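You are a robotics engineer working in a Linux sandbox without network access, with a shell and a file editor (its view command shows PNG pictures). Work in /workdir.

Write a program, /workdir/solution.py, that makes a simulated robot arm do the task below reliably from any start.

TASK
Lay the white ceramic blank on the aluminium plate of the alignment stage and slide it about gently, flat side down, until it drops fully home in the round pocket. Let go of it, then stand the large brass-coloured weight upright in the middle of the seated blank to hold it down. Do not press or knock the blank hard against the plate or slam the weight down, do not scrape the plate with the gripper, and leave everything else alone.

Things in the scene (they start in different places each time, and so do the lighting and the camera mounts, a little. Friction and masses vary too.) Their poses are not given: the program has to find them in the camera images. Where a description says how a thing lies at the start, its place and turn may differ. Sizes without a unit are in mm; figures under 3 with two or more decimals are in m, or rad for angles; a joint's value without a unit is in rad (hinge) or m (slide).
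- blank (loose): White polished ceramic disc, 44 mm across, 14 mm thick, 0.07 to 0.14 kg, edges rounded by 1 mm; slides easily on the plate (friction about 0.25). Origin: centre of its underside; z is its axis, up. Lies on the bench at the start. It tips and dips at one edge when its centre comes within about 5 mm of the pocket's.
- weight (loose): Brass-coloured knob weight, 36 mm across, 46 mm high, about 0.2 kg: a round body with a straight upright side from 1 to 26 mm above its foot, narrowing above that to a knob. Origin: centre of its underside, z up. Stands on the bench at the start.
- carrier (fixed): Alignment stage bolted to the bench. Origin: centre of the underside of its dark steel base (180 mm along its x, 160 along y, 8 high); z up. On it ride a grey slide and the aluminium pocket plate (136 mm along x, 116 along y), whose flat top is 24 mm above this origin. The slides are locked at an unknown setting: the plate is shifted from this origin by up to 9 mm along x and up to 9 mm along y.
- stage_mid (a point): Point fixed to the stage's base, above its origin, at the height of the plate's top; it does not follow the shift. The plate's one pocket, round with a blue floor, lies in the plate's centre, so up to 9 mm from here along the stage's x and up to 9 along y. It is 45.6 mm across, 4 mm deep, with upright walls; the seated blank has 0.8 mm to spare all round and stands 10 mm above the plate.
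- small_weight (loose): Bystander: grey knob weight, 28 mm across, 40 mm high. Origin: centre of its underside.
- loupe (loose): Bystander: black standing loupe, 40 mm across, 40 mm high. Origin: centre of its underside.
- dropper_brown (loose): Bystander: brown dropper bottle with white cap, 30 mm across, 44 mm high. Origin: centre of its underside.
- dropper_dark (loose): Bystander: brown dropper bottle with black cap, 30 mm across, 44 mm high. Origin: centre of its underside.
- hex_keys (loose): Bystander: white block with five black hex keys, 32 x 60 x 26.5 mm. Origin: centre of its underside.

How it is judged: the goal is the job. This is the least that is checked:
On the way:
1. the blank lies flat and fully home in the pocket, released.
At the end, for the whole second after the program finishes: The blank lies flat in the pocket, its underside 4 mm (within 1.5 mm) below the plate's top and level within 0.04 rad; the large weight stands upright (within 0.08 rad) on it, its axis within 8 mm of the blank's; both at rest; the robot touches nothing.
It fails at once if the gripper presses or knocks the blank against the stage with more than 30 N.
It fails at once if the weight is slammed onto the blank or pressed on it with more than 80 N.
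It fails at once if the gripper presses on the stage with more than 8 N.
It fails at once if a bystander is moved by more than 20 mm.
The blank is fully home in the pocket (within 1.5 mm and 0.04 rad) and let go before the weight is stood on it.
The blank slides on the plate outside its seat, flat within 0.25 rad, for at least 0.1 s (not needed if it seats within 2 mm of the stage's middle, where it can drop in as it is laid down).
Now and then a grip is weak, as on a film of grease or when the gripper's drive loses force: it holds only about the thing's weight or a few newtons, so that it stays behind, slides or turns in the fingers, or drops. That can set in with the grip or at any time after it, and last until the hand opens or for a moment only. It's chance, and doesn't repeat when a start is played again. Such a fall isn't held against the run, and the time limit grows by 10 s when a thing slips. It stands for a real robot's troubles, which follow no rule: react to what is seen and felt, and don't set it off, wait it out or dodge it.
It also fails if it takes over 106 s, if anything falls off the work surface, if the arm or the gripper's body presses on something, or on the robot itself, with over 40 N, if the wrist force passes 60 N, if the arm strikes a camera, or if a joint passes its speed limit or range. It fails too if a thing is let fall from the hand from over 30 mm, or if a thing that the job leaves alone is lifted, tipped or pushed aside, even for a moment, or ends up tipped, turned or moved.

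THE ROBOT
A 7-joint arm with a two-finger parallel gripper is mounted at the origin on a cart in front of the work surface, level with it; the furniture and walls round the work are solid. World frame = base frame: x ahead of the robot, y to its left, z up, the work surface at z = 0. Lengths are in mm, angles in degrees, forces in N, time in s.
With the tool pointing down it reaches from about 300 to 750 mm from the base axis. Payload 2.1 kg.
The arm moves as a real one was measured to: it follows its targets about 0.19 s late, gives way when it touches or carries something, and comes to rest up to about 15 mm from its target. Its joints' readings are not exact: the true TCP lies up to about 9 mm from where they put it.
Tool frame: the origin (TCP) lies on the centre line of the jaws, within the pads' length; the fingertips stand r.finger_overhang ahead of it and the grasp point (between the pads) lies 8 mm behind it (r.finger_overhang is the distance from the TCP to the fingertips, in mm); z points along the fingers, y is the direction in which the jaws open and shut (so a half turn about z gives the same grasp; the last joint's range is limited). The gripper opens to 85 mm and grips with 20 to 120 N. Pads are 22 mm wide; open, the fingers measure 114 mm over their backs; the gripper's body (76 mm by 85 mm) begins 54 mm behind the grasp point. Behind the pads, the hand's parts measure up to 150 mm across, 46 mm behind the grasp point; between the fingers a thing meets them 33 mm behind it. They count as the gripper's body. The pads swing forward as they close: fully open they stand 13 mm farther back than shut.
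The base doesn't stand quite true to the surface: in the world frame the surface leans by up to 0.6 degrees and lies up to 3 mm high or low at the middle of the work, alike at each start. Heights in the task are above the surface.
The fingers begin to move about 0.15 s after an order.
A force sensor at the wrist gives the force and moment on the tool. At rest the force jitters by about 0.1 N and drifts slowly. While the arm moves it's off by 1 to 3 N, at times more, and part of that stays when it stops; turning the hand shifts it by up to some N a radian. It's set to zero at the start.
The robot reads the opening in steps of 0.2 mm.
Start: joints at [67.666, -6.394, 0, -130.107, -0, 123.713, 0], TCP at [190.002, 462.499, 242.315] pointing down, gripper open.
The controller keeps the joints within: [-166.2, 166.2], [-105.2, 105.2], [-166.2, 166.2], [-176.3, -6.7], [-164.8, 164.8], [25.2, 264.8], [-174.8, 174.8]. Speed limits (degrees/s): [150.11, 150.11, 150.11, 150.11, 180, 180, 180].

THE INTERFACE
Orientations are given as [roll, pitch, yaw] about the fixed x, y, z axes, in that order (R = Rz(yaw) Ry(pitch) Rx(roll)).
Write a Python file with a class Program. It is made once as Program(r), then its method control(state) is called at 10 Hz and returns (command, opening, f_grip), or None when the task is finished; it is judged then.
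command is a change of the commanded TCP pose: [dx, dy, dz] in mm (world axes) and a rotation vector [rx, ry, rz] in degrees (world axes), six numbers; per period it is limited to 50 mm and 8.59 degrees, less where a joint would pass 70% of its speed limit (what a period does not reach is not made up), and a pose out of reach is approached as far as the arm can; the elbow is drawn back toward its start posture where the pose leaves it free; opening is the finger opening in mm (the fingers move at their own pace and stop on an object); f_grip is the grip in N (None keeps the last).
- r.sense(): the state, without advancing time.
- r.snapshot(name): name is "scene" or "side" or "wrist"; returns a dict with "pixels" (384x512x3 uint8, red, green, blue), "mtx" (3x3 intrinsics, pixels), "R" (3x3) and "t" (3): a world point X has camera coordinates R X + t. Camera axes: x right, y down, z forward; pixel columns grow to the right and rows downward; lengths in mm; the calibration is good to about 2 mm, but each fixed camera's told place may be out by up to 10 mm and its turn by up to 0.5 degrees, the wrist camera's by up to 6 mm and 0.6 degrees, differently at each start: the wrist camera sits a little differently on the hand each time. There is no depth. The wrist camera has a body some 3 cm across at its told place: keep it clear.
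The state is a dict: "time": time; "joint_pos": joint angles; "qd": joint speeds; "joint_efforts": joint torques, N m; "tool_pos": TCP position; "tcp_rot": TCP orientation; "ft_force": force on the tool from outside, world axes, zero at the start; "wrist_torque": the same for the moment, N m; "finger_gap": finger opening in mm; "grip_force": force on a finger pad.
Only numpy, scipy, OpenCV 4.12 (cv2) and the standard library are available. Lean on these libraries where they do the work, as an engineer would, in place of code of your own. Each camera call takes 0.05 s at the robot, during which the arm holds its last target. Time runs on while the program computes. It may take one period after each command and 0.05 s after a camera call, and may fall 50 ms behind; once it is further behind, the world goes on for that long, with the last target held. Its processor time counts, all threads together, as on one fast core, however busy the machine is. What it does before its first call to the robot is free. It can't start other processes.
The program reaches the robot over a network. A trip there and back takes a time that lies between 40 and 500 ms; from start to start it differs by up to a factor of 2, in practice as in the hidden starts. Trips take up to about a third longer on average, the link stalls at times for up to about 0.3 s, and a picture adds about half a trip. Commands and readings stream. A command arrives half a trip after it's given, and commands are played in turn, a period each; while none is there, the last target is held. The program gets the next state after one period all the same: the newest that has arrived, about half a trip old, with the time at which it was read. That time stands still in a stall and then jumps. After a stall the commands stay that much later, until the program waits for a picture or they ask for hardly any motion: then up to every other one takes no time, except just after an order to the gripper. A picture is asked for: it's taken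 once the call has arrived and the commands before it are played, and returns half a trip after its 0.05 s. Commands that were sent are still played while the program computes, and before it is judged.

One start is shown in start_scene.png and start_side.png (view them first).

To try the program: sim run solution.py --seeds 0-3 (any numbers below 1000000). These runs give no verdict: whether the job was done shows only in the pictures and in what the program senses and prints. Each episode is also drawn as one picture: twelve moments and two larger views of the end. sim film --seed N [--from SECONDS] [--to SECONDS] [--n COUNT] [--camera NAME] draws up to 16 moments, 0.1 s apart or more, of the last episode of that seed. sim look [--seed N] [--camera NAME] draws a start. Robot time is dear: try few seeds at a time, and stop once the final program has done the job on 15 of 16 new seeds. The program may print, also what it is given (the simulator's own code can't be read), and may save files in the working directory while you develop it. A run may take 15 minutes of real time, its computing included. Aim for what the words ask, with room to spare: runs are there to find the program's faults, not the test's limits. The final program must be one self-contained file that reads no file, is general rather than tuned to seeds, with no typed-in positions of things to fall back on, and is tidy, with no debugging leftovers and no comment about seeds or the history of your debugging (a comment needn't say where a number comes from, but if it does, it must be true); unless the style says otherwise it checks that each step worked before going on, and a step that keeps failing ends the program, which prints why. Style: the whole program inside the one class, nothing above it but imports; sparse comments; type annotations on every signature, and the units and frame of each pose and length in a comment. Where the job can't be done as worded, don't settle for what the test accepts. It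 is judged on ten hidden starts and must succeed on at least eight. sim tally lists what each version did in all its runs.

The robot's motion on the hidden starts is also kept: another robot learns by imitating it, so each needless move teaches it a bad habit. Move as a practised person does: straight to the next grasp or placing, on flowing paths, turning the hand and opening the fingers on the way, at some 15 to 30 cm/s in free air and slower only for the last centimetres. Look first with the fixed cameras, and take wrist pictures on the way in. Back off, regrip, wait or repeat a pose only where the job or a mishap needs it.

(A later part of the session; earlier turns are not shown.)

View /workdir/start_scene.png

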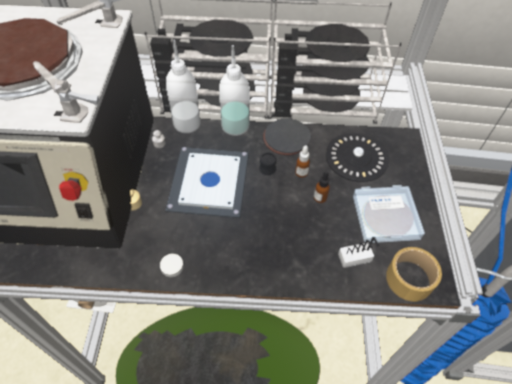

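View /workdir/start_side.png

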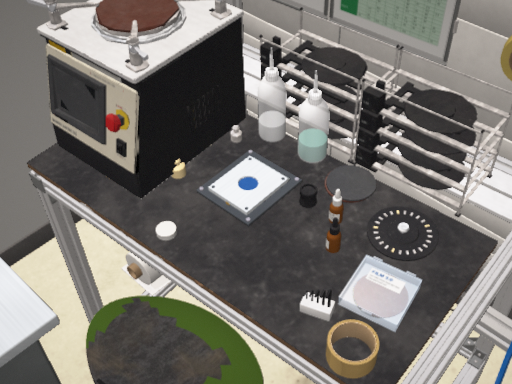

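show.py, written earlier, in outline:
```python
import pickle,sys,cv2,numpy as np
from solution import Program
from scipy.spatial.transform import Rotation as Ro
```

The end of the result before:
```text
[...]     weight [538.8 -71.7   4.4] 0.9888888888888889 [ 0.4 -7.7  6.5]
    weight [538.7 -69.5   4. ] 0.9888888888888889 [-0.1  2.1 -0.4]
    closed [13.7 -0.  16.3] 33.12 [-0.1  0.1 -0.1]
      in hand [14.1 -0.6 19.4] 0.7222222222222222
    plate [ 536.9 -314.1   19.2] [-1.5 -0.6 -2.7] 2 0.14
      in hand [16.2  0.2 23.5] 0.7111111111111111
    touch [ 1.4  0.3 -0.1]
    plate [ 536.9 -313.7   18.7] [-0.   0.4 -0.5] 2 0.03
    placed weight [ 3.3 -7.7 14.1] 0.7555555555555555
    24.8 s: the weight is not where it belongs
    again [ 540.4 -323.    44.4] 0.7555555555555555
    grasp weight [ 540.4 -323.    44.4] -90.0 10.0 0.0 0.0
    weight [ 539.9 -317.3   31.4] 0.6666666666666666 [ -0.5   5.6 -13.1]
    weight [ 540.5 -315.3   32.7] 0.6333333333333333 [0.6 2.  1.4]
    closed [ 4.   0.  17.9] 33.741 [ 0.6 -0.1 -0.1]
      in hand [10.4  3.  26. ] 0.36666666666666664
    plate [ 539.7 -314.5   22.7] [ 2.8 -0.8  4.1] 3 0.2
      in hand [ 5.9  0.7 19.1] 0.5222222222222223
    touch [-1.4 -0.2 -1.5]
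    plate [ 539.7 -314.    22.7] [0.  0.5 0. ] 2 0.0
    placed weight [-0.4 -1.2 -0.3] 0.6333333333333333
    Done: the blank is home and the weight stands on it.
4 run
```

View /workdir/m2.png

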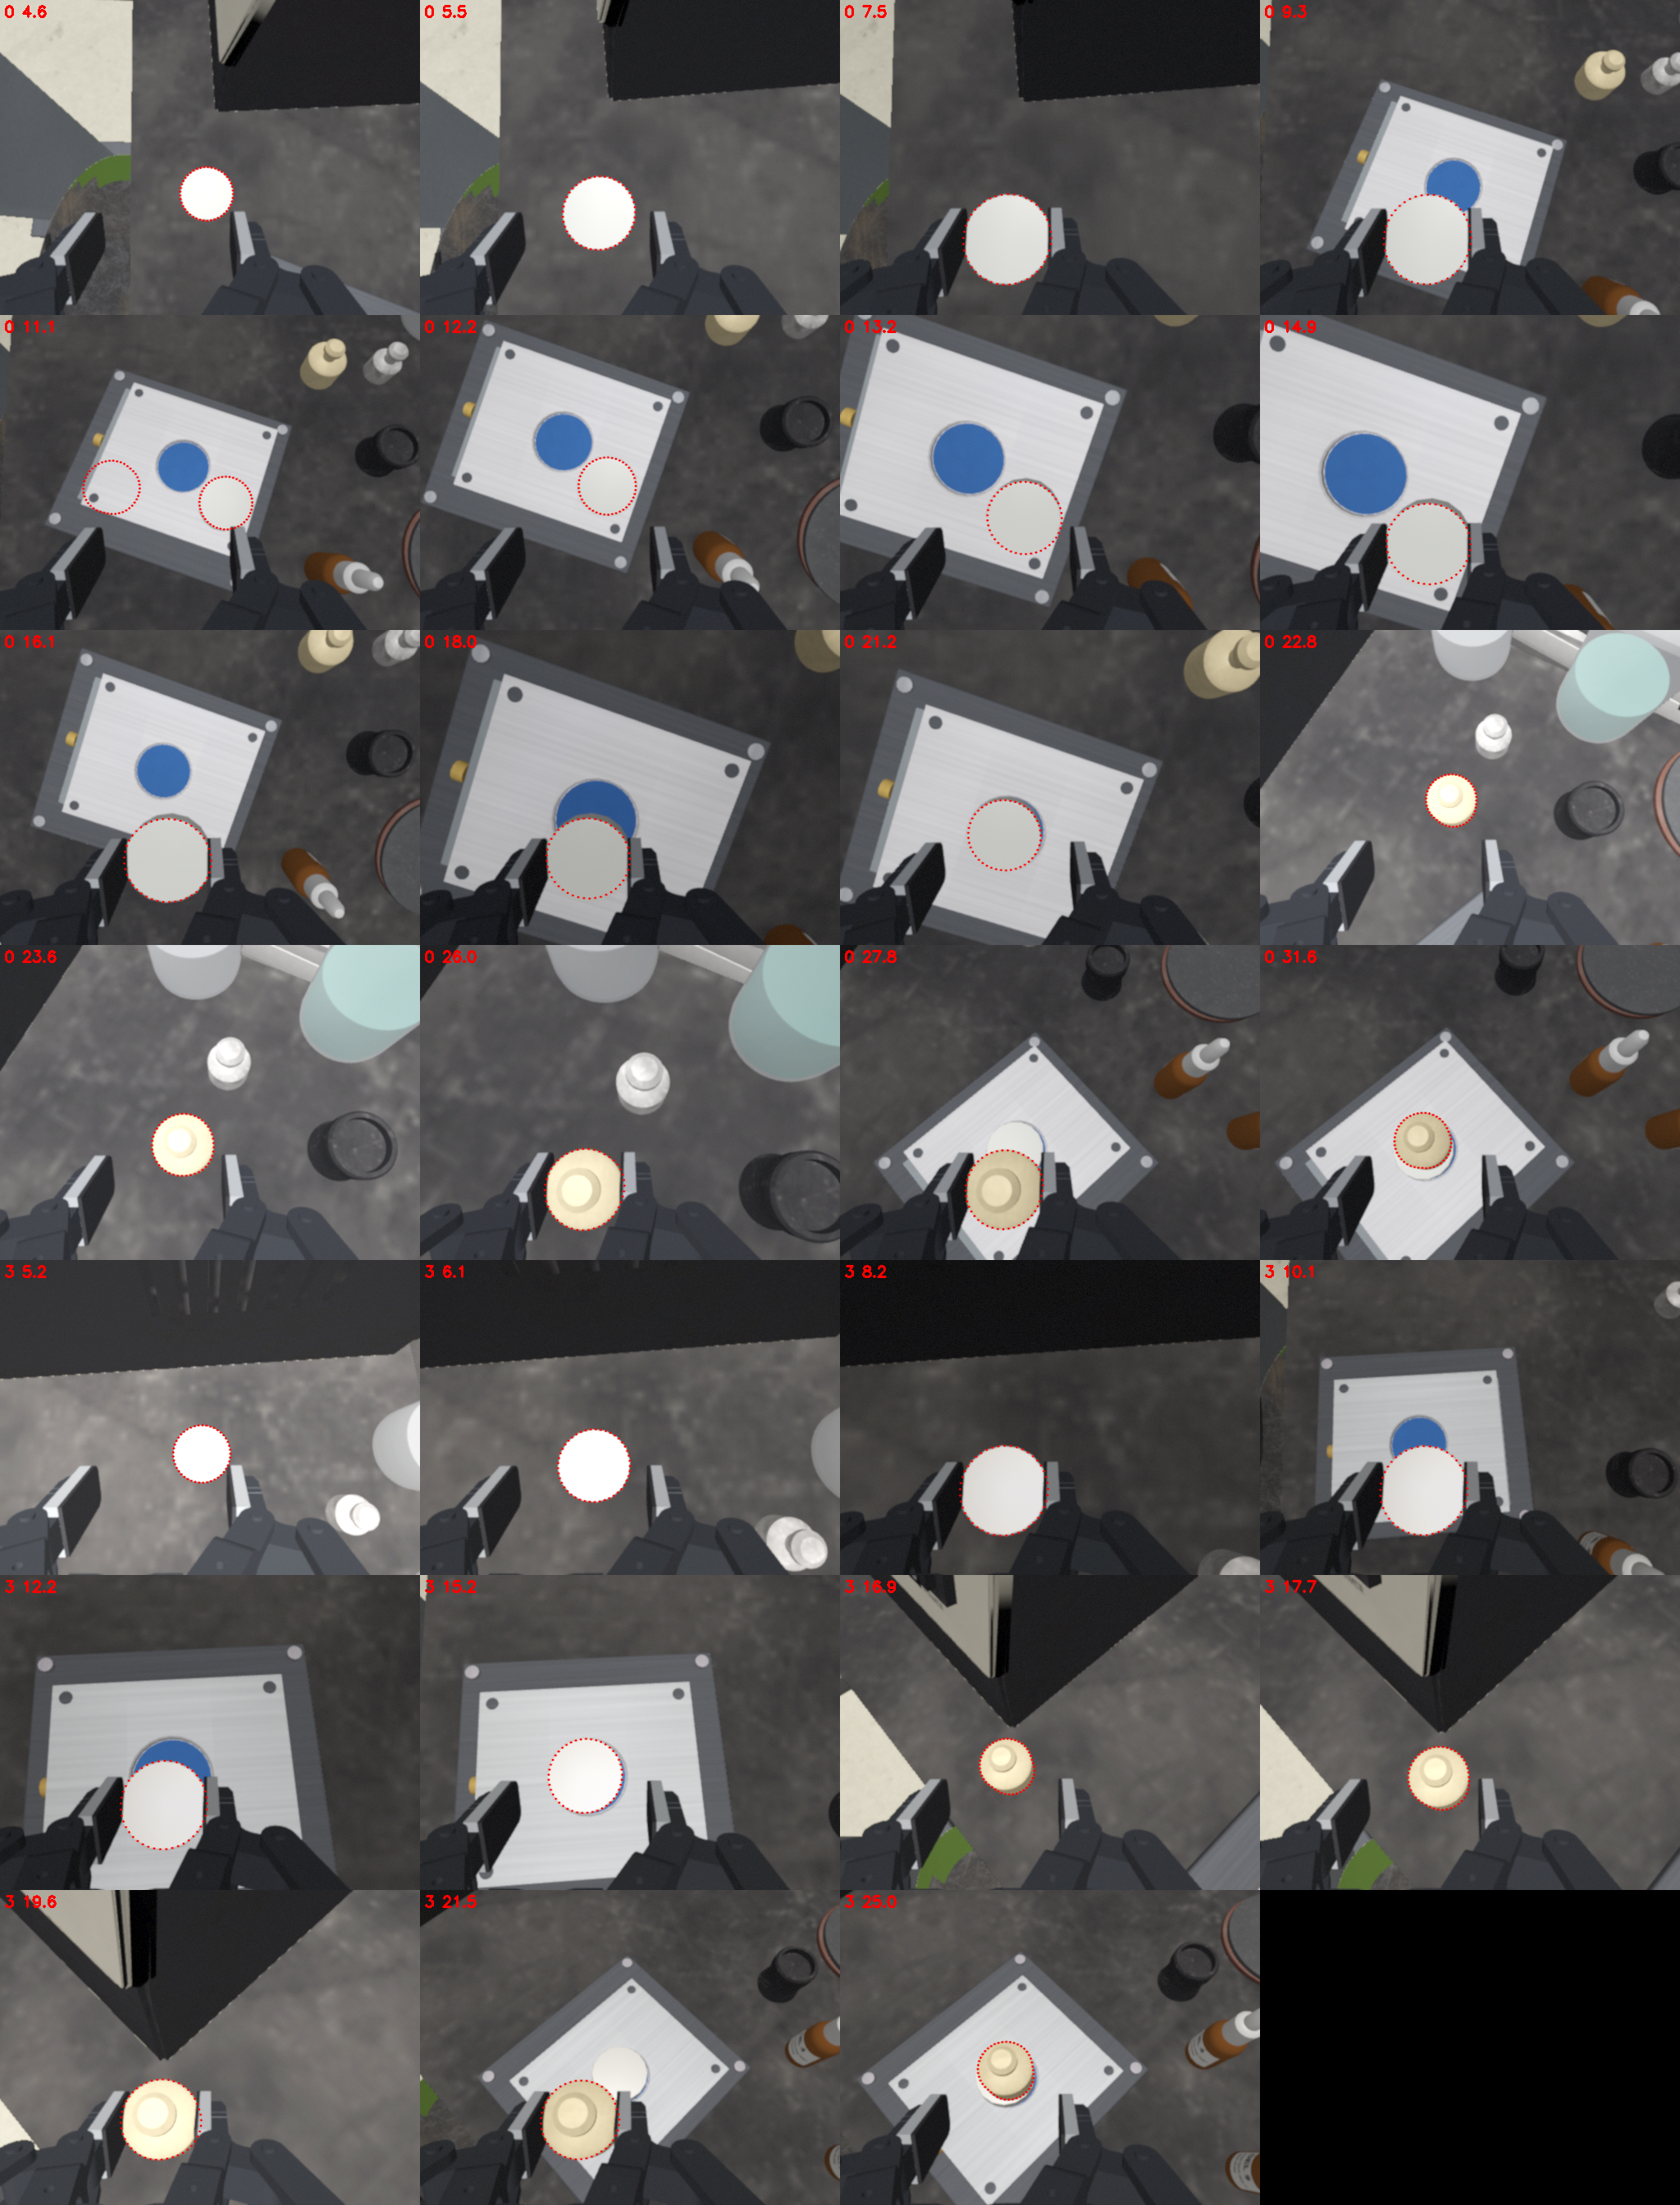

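```bash
cd /workdir; cat > z.py <<'E'
from show import *
I=[]
for s in (0,3,7,17):
    L=load(s)
    for x in L:
        if x[0]=='pic': v=x[2];t=x[3]['time']
        if x[0]=='fit' and 'hand' in v:
            c=Program._project(v,x[3][0]+[0,0,14]).astype(int)
            if len(x[1][0])==48:
                im=v['pixels'].astype(float);print(s,round(t,1),im[c[1]-9:c[1]+9,c[0]-9:c[0]+9].mean((0,1)),np.median(im[c[1]-90:c[1]-65,c[0]-30:c[0]+30],axis=(0,1)))
            if s in(7,17) and t>15:
                im=cv2.resize(cv2.getRectSubPix(v['pixels'][...,::-1].copy(),(130,130),tuple(c.astype(float))),None,fx=2.5,fy=2.5,interpolation=cv2.INTER_CUBIC)
                for q in Program._project(v,Program(None)._outline(v,x[3][0]+x[1][0])[0])[::2]: cv2.circle(im,tuple(((q-c+65)*2.5).astype(int).tolist()),1,(0,0,255),-1)
                cv2.putText(im,'%s %.1f'%(s,t),(5,20),0,.6,(0,0,255),2);I.append(im)
I+=[I[0]*0]*(-len(I)%6)
cv2.imwrite('m2.png',np.vstack([np.hstack(I[i:i+6]) for i in range(0,len(I),6)]))
E
python3 z.py; python3 show.py 17 17 24; python3 show.py 0 8.5 11
```

View /workdir/m2.png

```text
0 9.3 [219.2 220.1 216.2] [212.  211.5 214. ]
0 11.1 [224.9 225.6 221.9] [213. 212. 214.]
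0 12.2 [221.7 222.6 218.8] [217. 217. 220.]
0 13.2 [206.  206.9 202.3] [214. 213. 217.]
0 14.9 [206.3 207.3 202.6] [213. 213. 216.]
0 16.1 [206.3 207.2 202.4] [209. 208. 211.]
0 18.0 [177.3 178.2 173.5] [ 46.  84. 140.]
0 21.2 [198.1 199.1 194.4] [203. 203. 205.]
3 10.1 [230.6 229.2 227.5] [ 58. 102. 163.]
3 12.2 [228.8 227.2 226.6] [173.5 174.  175. ]
3 15.2 [251.9 250.3 247.8] [214. 215. 216.]
7 10.4 [217.9 216.2 217.8] [185. 186. 190.]
7 12.9 [217.9 216.2 217.8] [183. 185. 189.]
7 15.9 [246.  244.2 245.9] [213. 214. 218.]
17 9.5 [216.8 219.6 216.6] [183. 191. 200.]
17 12.1 [216.8 219.6 216.9] [ 45.  86. 143.]
17 15.1 [236.1 239.  238.8] [201. 210. 219.]
17.1 [538.8 -87.2  44.2 -90.   40. ] [ -2.3 -20.5  28.3] [0.1 0.3 0. ] F [-1.  -0.5 -0. ] tr [-1.3 -0.4 -0. ] p0.0 g54.0/0
pic wrist
17.4 [538.7 -84.8  41.7 -90.   40. ] [-3.2 -0.8  3.3] [0.2 0.5 0.2] F [ 0.1  0.1 -1. ] tr [-1.  -0.7  0. ] p0.0 g54.0/0
17.5 [538.7 -82.4  39.1 -90.   40. ] [-3.1 -2.5  4.6] [0.2 0.5 0.2] F [ 0.2  0.3 -0.3] tr [-0.6 -1.   0.1] p0.0 g54.0/0
17.6 [538.7 -80.   36.6 -90.   40. ] [-2.9 -5.   6.9] [0.2 0.5 0.2] F [-0.2 -0.3 -0.1] tr [-0.2 -1.2  0.1] p0.0 g54.0/0
17.7 [538.7 -77.6  34.  -90.   40. ] [-2.7 -7.4  9.5] [0.2 0.5 0.2] F [-0.2 -0.   0.2] tr [ 0.1 -1.2  0. ] p0.0 g54.0/0
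17.8 [538.7 -75.2  31.4 -90.   40. ] [-2.2 -9.7 11.8] [0.1 0.4 0.1] F [ 0.2 -0.2 -0.1] tr [ 0.2 -1.1 -0.2] p0.0 g54.0/0
17.9 [538.7 -73.2  29.3 -90.   40. ] [ -2.  -10.7  12.8] [0.1 0.3 0. ] F [-0.1 -0.2  0. ] tr [ 0.4 -0.9 -0.4] p0.0 g54.0/0
18.0 [538.7 -71.6  27.6 -90.   40. ] [ -1.8 -10.2  12.5] [ 0.1  0.2 -0. ] F [ 0.7 -0.8  0.1] tr [ 0.5 -0.7 -0.8] p0.0 g54.0/0
18.1 [538.7 -70.4  26.3 -90.   40. ] [-1.7 -9.2 11.5] [ 0.1  0.2 -0. ] F [ 0.6 -0.6  0.3] tr [ 0.6 -0.5 -1.1] p0.0 g54.0/0
18.2 [538.7 -69.6  25.5 -90.   40. ] [-1.4 -6.5  8.6] [ 0.1  0.1 -0. ] F [ 0.2 -0.6 -0.5] tr [ 0.8 -0.4 -1.4] p0.0 g54.0/0
18.3 [538.7 -69.6  25.4 -90.   40. ] [-1.3 -4.   5.8] [0.1 0.1 0. ] F [ 0.4 -0.   0.2] tr [ 0.9 -0.3 -1.6] p0.0 g54.0/0
18.4 [538.7 -69.6  25.4 -90.   40. ] [-1.2 -2.4  4. ] [0.  0.1 0. ] F [-0.1  0.1 -0. ] tr [ 1.  -0.2 -1.8] p0.0 g54.0/0
18.5 [538.7 -69.6  25.4 -90.   40. ] [-1.1 -0.8  2.1] [0.  0.1 0. ] F [ 0.  -0.2  0.2] tr [ 1.2 -0.3 -1.9] p0.0 g54.0/0
18.6 [538.7 -69.6  25.4 -90.   40. ] [-1.   0.3  0.5] [0.  0.1 0. ] F [ 0.1 -0.3  0.2] tr [ 1.3 -0.3 -2. ] p0.0 g54.0/0
18.7 [538.7 -69.6  25.4 -90.   40. ] [-0.9  0.6 -0.1] [0.  0.1 0. ] F [-0.1 -0.3  0.1] tr [ 1.4 -0.4 -1.9] p0.0 g54.0/0
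18.8 [538.7 -69.6  25.4 -90.   40. ] [-0.8  0.6 -0.3] [0.  0.1 0. ] F [ 0.2 -0.1  0.1] tr [ 1.5 -0.5 -1.9] p0.0 g54.0/0
18.9 [538.7 -69.6  25.4 -90.   40. ] [-0.7  0.4 -0.4] [-0.   0.1 -0. ] F [ 0.1 -0.2  0.1] tr [ 1.6 -0.5 -1.9] p0.0 g53.4/0
19.0 [538.7 -69.6  25.4 -90.   40. ] [-0.7  0.4 -0.4] [-0.   0.1 -0. ] F [ 0.1 -0.1 -0.1] tr [ 1.7 -0.6 -1.8] p0.0 g40.8/0
pic wrist
19.4 [538.7 -71.6  31.  -90.   40. ] [-0.1  2.2 -5.8] [-0.1 -0.  -0.1] F [-0.1 -0.5  1.4] tr [ 1.7 -0.6 -1.8] p0.0 g33.1/50
19.5 [538.7 -75.8  42.3 -90.   40. ] [ -0.1   6.3 -17. ] [-0.1 -0.  -0.1] F [-0.1 -0.6  1.4] tr [ 1.7 -0.6 -1.8] p0.0 g33.1/50
19.6 [538.7 -81.9  59.2 -90.   40. ] [ -0.1  12.4 -34. ] [-0.1 -0.  -0.1] F [-0.2 -0.6  1.5] tr [ 1.7 -0.7 -1.6] p0.0 g33.1/50
19.7 [538.7 -91.2  81.3 -90.   40. ] [ -0.1  21.6 -55.9] [-0.1 -0.  -0.1] F [-0.3  0.1 -0.7] tr [ 1.7 -0.8 -1.4] p0.0 g33.1/50
19.8 [ 538.6 -109.6   97.8  -90.    40. ] [  0.3  38.8 -71.5] [-0.2 -0.1 -0.1] F [ 0.3  0.4 -3. ] tr [ 1.7 -0.8 -1.4] p0.0 g33.1/50
19.9 [ 538.6 -132.5  107.7  -90.    40. ] [  1.2  57.9 -76.8] [-0.4 -0.3 -0.3] F [ 0.   0.2 -4.3] tr [ 1.7 -0.8 -1.4] p0.0 g33.1/50
20.0 [ 538.5 -156.8  113.8  -90.    40. ] [  2.3  77.4 -72. ] [-0.3 -0.4 -0.3] F [-1.5  0.1 -5.1] tr [ 1.7 -0.8 -1.4] p0.0 g33.1/50
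20.1 [ 538.4 -181.5  117.4  -90.    40. ] [  4.7  92.2 -54.9] [-0.3 -0.6 -0.2] F [ 0.3  1.3 -3.4] tr [ 1.7 -0.8 -1.4] p0.0 g33.1/50
20.2 [ 538.3 -206.4  119.3  -90.    40. ] [  6.7  99.4 -33.8] [-0.5 -0.9 -0.1] F [ 2.1  1.4 -0.6] tr [ 1.7 -0.8 -1.4] p0.0 g33.1/50
20.3 [ 538.3 -231.4  120.1  -90.    40. ] [  6.7 104.7 -19. ] [-0.8 -1.1 -0.2] F [0.8 0.8 0.8] tr [ 1.7 -0.8 -1.4] p0.0 g33.1/50
20.4 [ 538.2 -256.4  120.3  -90.    40. ] [  5.2 105.9  -9.1] [-1.  -1.1 -0.5] F [ 0.8 -2.1 -0.3] tr [ 1.7 -0.8 -1.4] p0.0 g33.1/50
20.5 [ 538.1 -281.4  120.4  -90.    40. ] [  2.7 108.3  -4.2] [-1.1 -0.9 -0.7] F [-0.4 -0.8 -1.8] tr [ 1.7 -0.8 -1.4] p0.0 g33.1/50
20.6 [ 538.  -306.4  120.6  -90.    40. ] [  0.5 106.5  -1.7] [-1.1 -0.8 -0.8] F [ 0.1 -1.4 -1.1] tr [ 1.7 -0.8 -1.4] p0.0 g33.1/50
20.7 [ 537.9 -328.3  120.7  -90.    40. ] [ -0.5 105.9  -1.2] [-1.1 -0.8 -0.8] F [ 0.3  0.2 -1.8] tr [ 1.7 -0.8 -1.4] p0.0 g33.1/50
20.8 [ 537.9 -346.4  120.8  -90.    40. ] [-1.1 95.6 -1.6] [-1.1 -0.7 -0.8] F [-0.2 -0.8 -0.2] tr [ 1.7 -0.8 -1.4] p0.0 g33.1/50
20.9 [ 537.8 -360.5  120.9  -90.    40. ] [-1.3 85.6 -1.9] [-1.  -0.6 -0.8] F [ 1.3 -1.9 -1.3] tr [ 1.7 -0.8 -1.4] p0.0 g33.1/50
21.0 [ 537.8 -369.8  121.   -90.    40. ] [-1.4 76.8 -1.9] [-1.  -0.6 -0.8] F [-0.8 -1.6 -1.7] tr [ 1.7 -0.8 -1.4] p0.0 g33.1/50
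pic wrist
21.4 [ 537.7 -363.7  114.3  -90.    40. ] [-1.3  1.5  3.8] [-0.6 -0.7 -0.6] F [-1.1 -0.7 -1.1] tr [ 1.8 -0.8 -1.4] p0.0 g33.1/50
21.5 [ 537.6 -357.6  107.7  -90.    40. ] [ -0.2 -13.2   8.4] [-0.5 -0.8 -0.5] F [-0.  -0.8 -2.1] tr [ 1.8 -0.6 -0.9] p0.0 g33.1/50
21.6 [ 537.6 -351.5  101.1  -90.    40. ] [  1.1 -21.6  13.4] [-0.4 -0.9 -0.4] F [ 0.1 -0.5 -2.4] tr [ 1.7 -0.3 -0.6] p0.0 g33.1/50
21.7 [ 537.5 -345.5   94.4  -90.    40. ] [  1.1 -27.4  18.7] [-0.3 -0.8 -0.4] F [-0.2 -0.6 -1.8] tr [ 1.7 -0.2 -0.5] p0.0 g33.1/50
21.8 [ 537.4 -339.4   87.8  -90.    40. ] [  0.7 -30.1  23.3] [-0.  -0.6 -0.3] F [-1.2 -1.  -1.8] tr [ 1.7 -0.2 -0.5] p0.0 g33.1/50
21.9 [ 537.3 -333.3   81.2  -90.    40. ] [  1.4 -29.8  24.6] [ 0.2 -0.4 -0.2] F [-0.3  0.3 -2.2] tr [ 1.7 -0.2 -0.5] p0.0 g33.1/50
22.0 [ 537.2 -327.7   75.1  -90.    40. ] [  2.8 -28.9  24.5] [ 0.3 -0.3 -0.1] F [-0.  -0.3 -2.9] tr [ 1.7 -0.2 -0.5] p0.0 g33.1/50
22.1 [ 537.2 -323.1   70.   -90.    40. ] [  4.  -26.6  22.5] [ 0.3 -0.1 -0.1] F [-0.2 -0.5 -1.5] tr [ 1.7 -0.2 -0.5] p0.0 g33.1/50
22.2 [ 537.1 -319.6   66.1  -90.    40. ] [  4.7 -24.6  20.6] [ 0.3 -0.  -0.1] F [ 1.1  0.5 -2.4] tr [ 1.7 -0.2 -0.5] p0.0 g33.1/50
22.2 [ 537.1 -317.2   63.3  -90.    40. ] [  4.9 -21.6  17.6] [ 0.3  0.1 -0. ] F [ 0.1 -0.4 -1.8] tr [ 1.7 -0.2 -0.5] p0.0 g33.1/50
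22.4 [ 537.1 -316.7   62.6  -90.    40. ] [  4.5 -14.1   9.5] [ 0.2  0.2 -0. ] F [-0.4  0.1 -2.5] tr [ 1.7 -0.2 -0.5] p0.0 g33.1/50
22.5 [ 537.1 -316.7   61.4  -90.    40. ] [ 3.8 -8.5  4.7] [0.2 0.2 0. ] F [ 0.2 -0.8 -1.6] tr [ 1.6 -0.1 -0.5] p0.0 g33.1/50
22.6 [ 537.1 -316.7   60.2  -90.    40. ] [ 3.2 -5.   2.2] [0.2 0.2 0.1] F [-0.2 -0.4 -1.8] tr [ 1.4  0.  -0.2] p0.0 g33.1/50
22.7 [ 537.1 -316.7   59.   -90.    40. ] [ 2.4 -1.3 -0.3] [0.2 0.3 0.1] F [ 0.3  0.2 -2.5] tr [1.1 0.1 0.3] p0.0 g33.1/50
22.8 [ 537.1 -316.7   57.8  -90.    40. ] [ 1.7  0.1 -0.2] [0.2 0.4 0.1] F [ 0.2 -0.2 -0.8] tr [0.9 0.  0.7] p0.0 g33.1/50
22.9 [ 537.1 -316.7   56.6  -90.    40. ] [1.6 0.2 1.1] [0.2 0.3 0. ] F [-0.2 -0.2 -1.7] tr [0.7 0.  1.2] p0.0 g33.1/50
23.0 [ 537.1 -316.7   55.4  -90.    40. ] [1.5 0.3 2.2] [0.1 0.3 0.1] F [ 0.2 -0.3 -0.3] tr [ 0.5 -0.   1.4] p0.0 g33.1/50
23.1 [ 537.1 -316.7   54.2  -90.    40. ] [1.5 0.3 3.4] [0.1 0.2 0.1] F [ 0.2 -0.5  0.3] tr [ 0.4 -0.1  1.5] p0.0 g33.1/50
23.2 [ 537.1 -316.7   53.   -90.    40. ] [1.5 0.3 4.6] [0.1 0.2 0.1] F [ 0.5 -0.2  0.6] tr [ 0.2 -0.1  1.5] p0.0 g33.1/50
23.3 [ 537.1 -316.7   57.6  -90.    40. ] [1.4 0.3 0. ] [0.  0.1 0.1] F [ 0.5 -0.4  1.3] tr [ 0.  -0.1  1.5] p0.2 g33.1/50
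23.4 [ 538.5 -316.4   57.5  -90.    40. ] [0. 0. 0.] [0.  0.1 0.1] F [ 0.4 -0.4  2. ] tr [-0.2 -0.2  1.5] p0.0 g33.1/50
23.5 [ 538.5 -316.4   57.5  -90.    40. ] [-0. -0. -0.] [0.1 0.1 0.1] F [ 0.4 -0.3  2.7] tr [-0.3 -0.2  1.5] p0.0 g33.1/50
23.6 [ 538.5 -316.4   57.5  -90.    40. ] [-0. -0.  0.] [0.1 0.  0.1] F [ 0.4 -0.3  1.7] tr [-0.5 -0.2  1.5] p0.0 g33.1/50
23.7 [ 538.5 -316.4   57.5  -90.    40. ] [-0.  -0.1  0.1] [ 0.1 -0.   0.1] F [ 0.3 -0.   0.4] tr [-0.6 -0.3  1.5] p0.0 g33.1/50
23.8 [ 538.5 -320.3   62.1  -90.    40. ] [ 0.1  3.6 -4.6] [ 0.1 -0.   0.1] F [ 0.  -0.5  0.2] tr [-0.7 -0.2  1.5] p0.0 g43.9/0
23.9 [ 538.5 -328.    71.3  -90.    40. ] [  0.3  11.2 -13.8] [ 0.1 -0.1  0. ] F [ 0.2 -0.5  0.3] tr [-0.8 -0.2  1.5] p0.0 g53.8/0
24.0 [ 538.5 -337.6   82.8  -90.    40. ] [  0.3  20.7 -25.4] [ 0.1 -0.1  0. ] F [ 0.2 -0.3  0.1] tr [-0.8 -0.3  1.7] p0.0 g54.0/0
8.5 [ 518.3 -279.5  117.   -90.    30. ] [-58.6  94.2  -4.6] [-1.1 -1.2 -0.3] F [-0.3 -0.5 -1. ] tr [ 0.2 -1.5 -0.6] p0.0 g40.4/40
8.6 [ 529.1 -295.7  117.   -90.    30. ] [-58.   88.5   4.6] [-1.2 -1.4 -0.5] F [-0.3 -3.6 -0.9] tr [ 0.2 -1.5 -0.6] p0.0 g40.4/40
8.8 [ 537.7 -308.7  117.   -90.    30. ] [-54.1  79.1   7.3] [-1.3 -1.4 -0.5] F [ 1.2 -1.1 -0.1] tr [ 0.2 -1.5 -0.6] p0.0 g40.4/40
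8.8 [ 544.1 -318.4  117.1  -90.    30. ] [-50.1  71.5   6.6] [-1.3 -1.3 -0.5] F [-0.3 -1.3 -2.2] tr [ 0.2 -1.5 -0.6] p0.0 g40.4/40
8.9 [ 545.5 -320.5  117.1  -90.    30. ] [-38.1  51.6   4.2] [-1.3 -1.1 -0.4] F [-1.2 -2.5 -1.6] tr [ 0.2 -1.5 -0.6] p0.0 g40.4/40
pic wrist
9.3 [ 545.2 -317.1  108.7  -90.    30. ] [-2.6 -1.7  5.3] [-1.1 -0.6 -0.3] F [ 0.9 -2.  -1.3] tr [ 0.4 -1.5 -0.3] p0.0 g40.4/40
9.4 [ 544.9 -313.7  100.4  -90.    30. ] [ 1.5 -8.8 12.1] [-0.9 -0.6 -0.3] F [ 0.2 -1.8 -1.2] tr [ 0.3 -1.2  0.2] p0.0 g40.4/40
9.6 [ 544.5 -310.3   92.1  -90.    30. ] [  3.2 -12.9  20.3] [-0.9 -0.5 -0.2] F [ 0.2 -1.6 -1.5] tr [ 0.2 -1.   0.3] p0.0 g40.4/40
9.7 [ 544.2 -306.9   83.8  -90.    30. ] [  3.8 -15.7  28.5] [-0.9 -0.5 -0.2] F [ 0.4 -2.2 -0.6] tr [ 0.1 -1.   0.2] p0.0 g40.4/40
9.8 [ 543.9 -303.4   75.5  -90.    30. ] [  2.7 -15.3  33.8] [-0.4 -0.2  0. ] F [-0.  -1.5 -0.8] tr [ 0.1 -1.   0.2] p0.0 g40.4/40
9.9 [ 543.6 -300.    67.2  -90.    30. ] [  1.6 -14.9  36.5] [-0.1  0.   0.1] F [-0.4 -1.9 -0.9] tr [ 0.1 -1.   0.2] p0.0 g41.2/23
10.0 [ 543.3 -296.6   59.1  -90.    30. ] [  1.1 -14.5  36.4] [0.  0.1 0.1] F [-5.  -1.6  1.4] tr [ 0.1 -1.   0.2] p0.0 g38.3/4
10.1 [ 543.  -293.8   65.7  -90.    30. ] [  0.6 -13.8  21.8] [0.1 0.3 0.1] F [-0.  -0.8 -0.6] tr [ 0.1 -1.   0.2] p0.0 g23.8/0
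10.2 [ 543.  -293.8   84.9  -90.    30. ] [  0.6 -10.2  -5.9] [0.2 0.3 0.1] F [-0.3 -0.8 -0.3] tr [ 0.1 -1.   0.2] p0.0 g7.7/0
10.3 [ 543.1 -298.1  104.3  -90.    30. ] [  0.4  -2.6 -32.8] [0.2 0.3 0. ] F [-0.8 -1.7 -0.8] tr [ 0.1 -0.9  0.1] p0.0 g0.0/0
10.4 [ 543.4 -312.7  115.3  -90.    30. ] [ -0.6  16.3 -51.2] [0.3 0.4 0. ] F [ 0.  -2.  -1.8] tr [ 0.1 -0.9  0.3] p0.0 g0.0/0
10.5 [ 543.7 -328.1  116.6  -90.    30. ] [ -0.8  35.1 -52.5] [0.5 0.4 0.1] F [ 0.1 -1.2 -1.8] tr [ 0.1 -0.9  0.3] p0.0 g14.5/0
10.6 [ 544.  -340.3  116.6  -90.    30. ] [  1.5  46.5 -44.6] [0.2 0.1 0. ] F [-0.  -1.6 -1.2] tr [ 0.1 -0.9  0.3] p0.0 g28.4/0
10.7 [ 544.2 -349.   116.6  -90.    30. ] [  3.9  50.7 -26.2] [-0.1 -0.2  0.1] F [ 0.9 -1.   1.5] tr [ 0.1 -0.9  0.3] p0.0 g44.5/0
10.8 [ 544.2 -353.   116.6  -90.    30. ] [  5.2  46.  -11.5] [-0.4 -0.4  0.2] F [-0.7 -1.6  1.5] tr [ 0.1 -0.9  0.3] p0.0 g56.9/0
```

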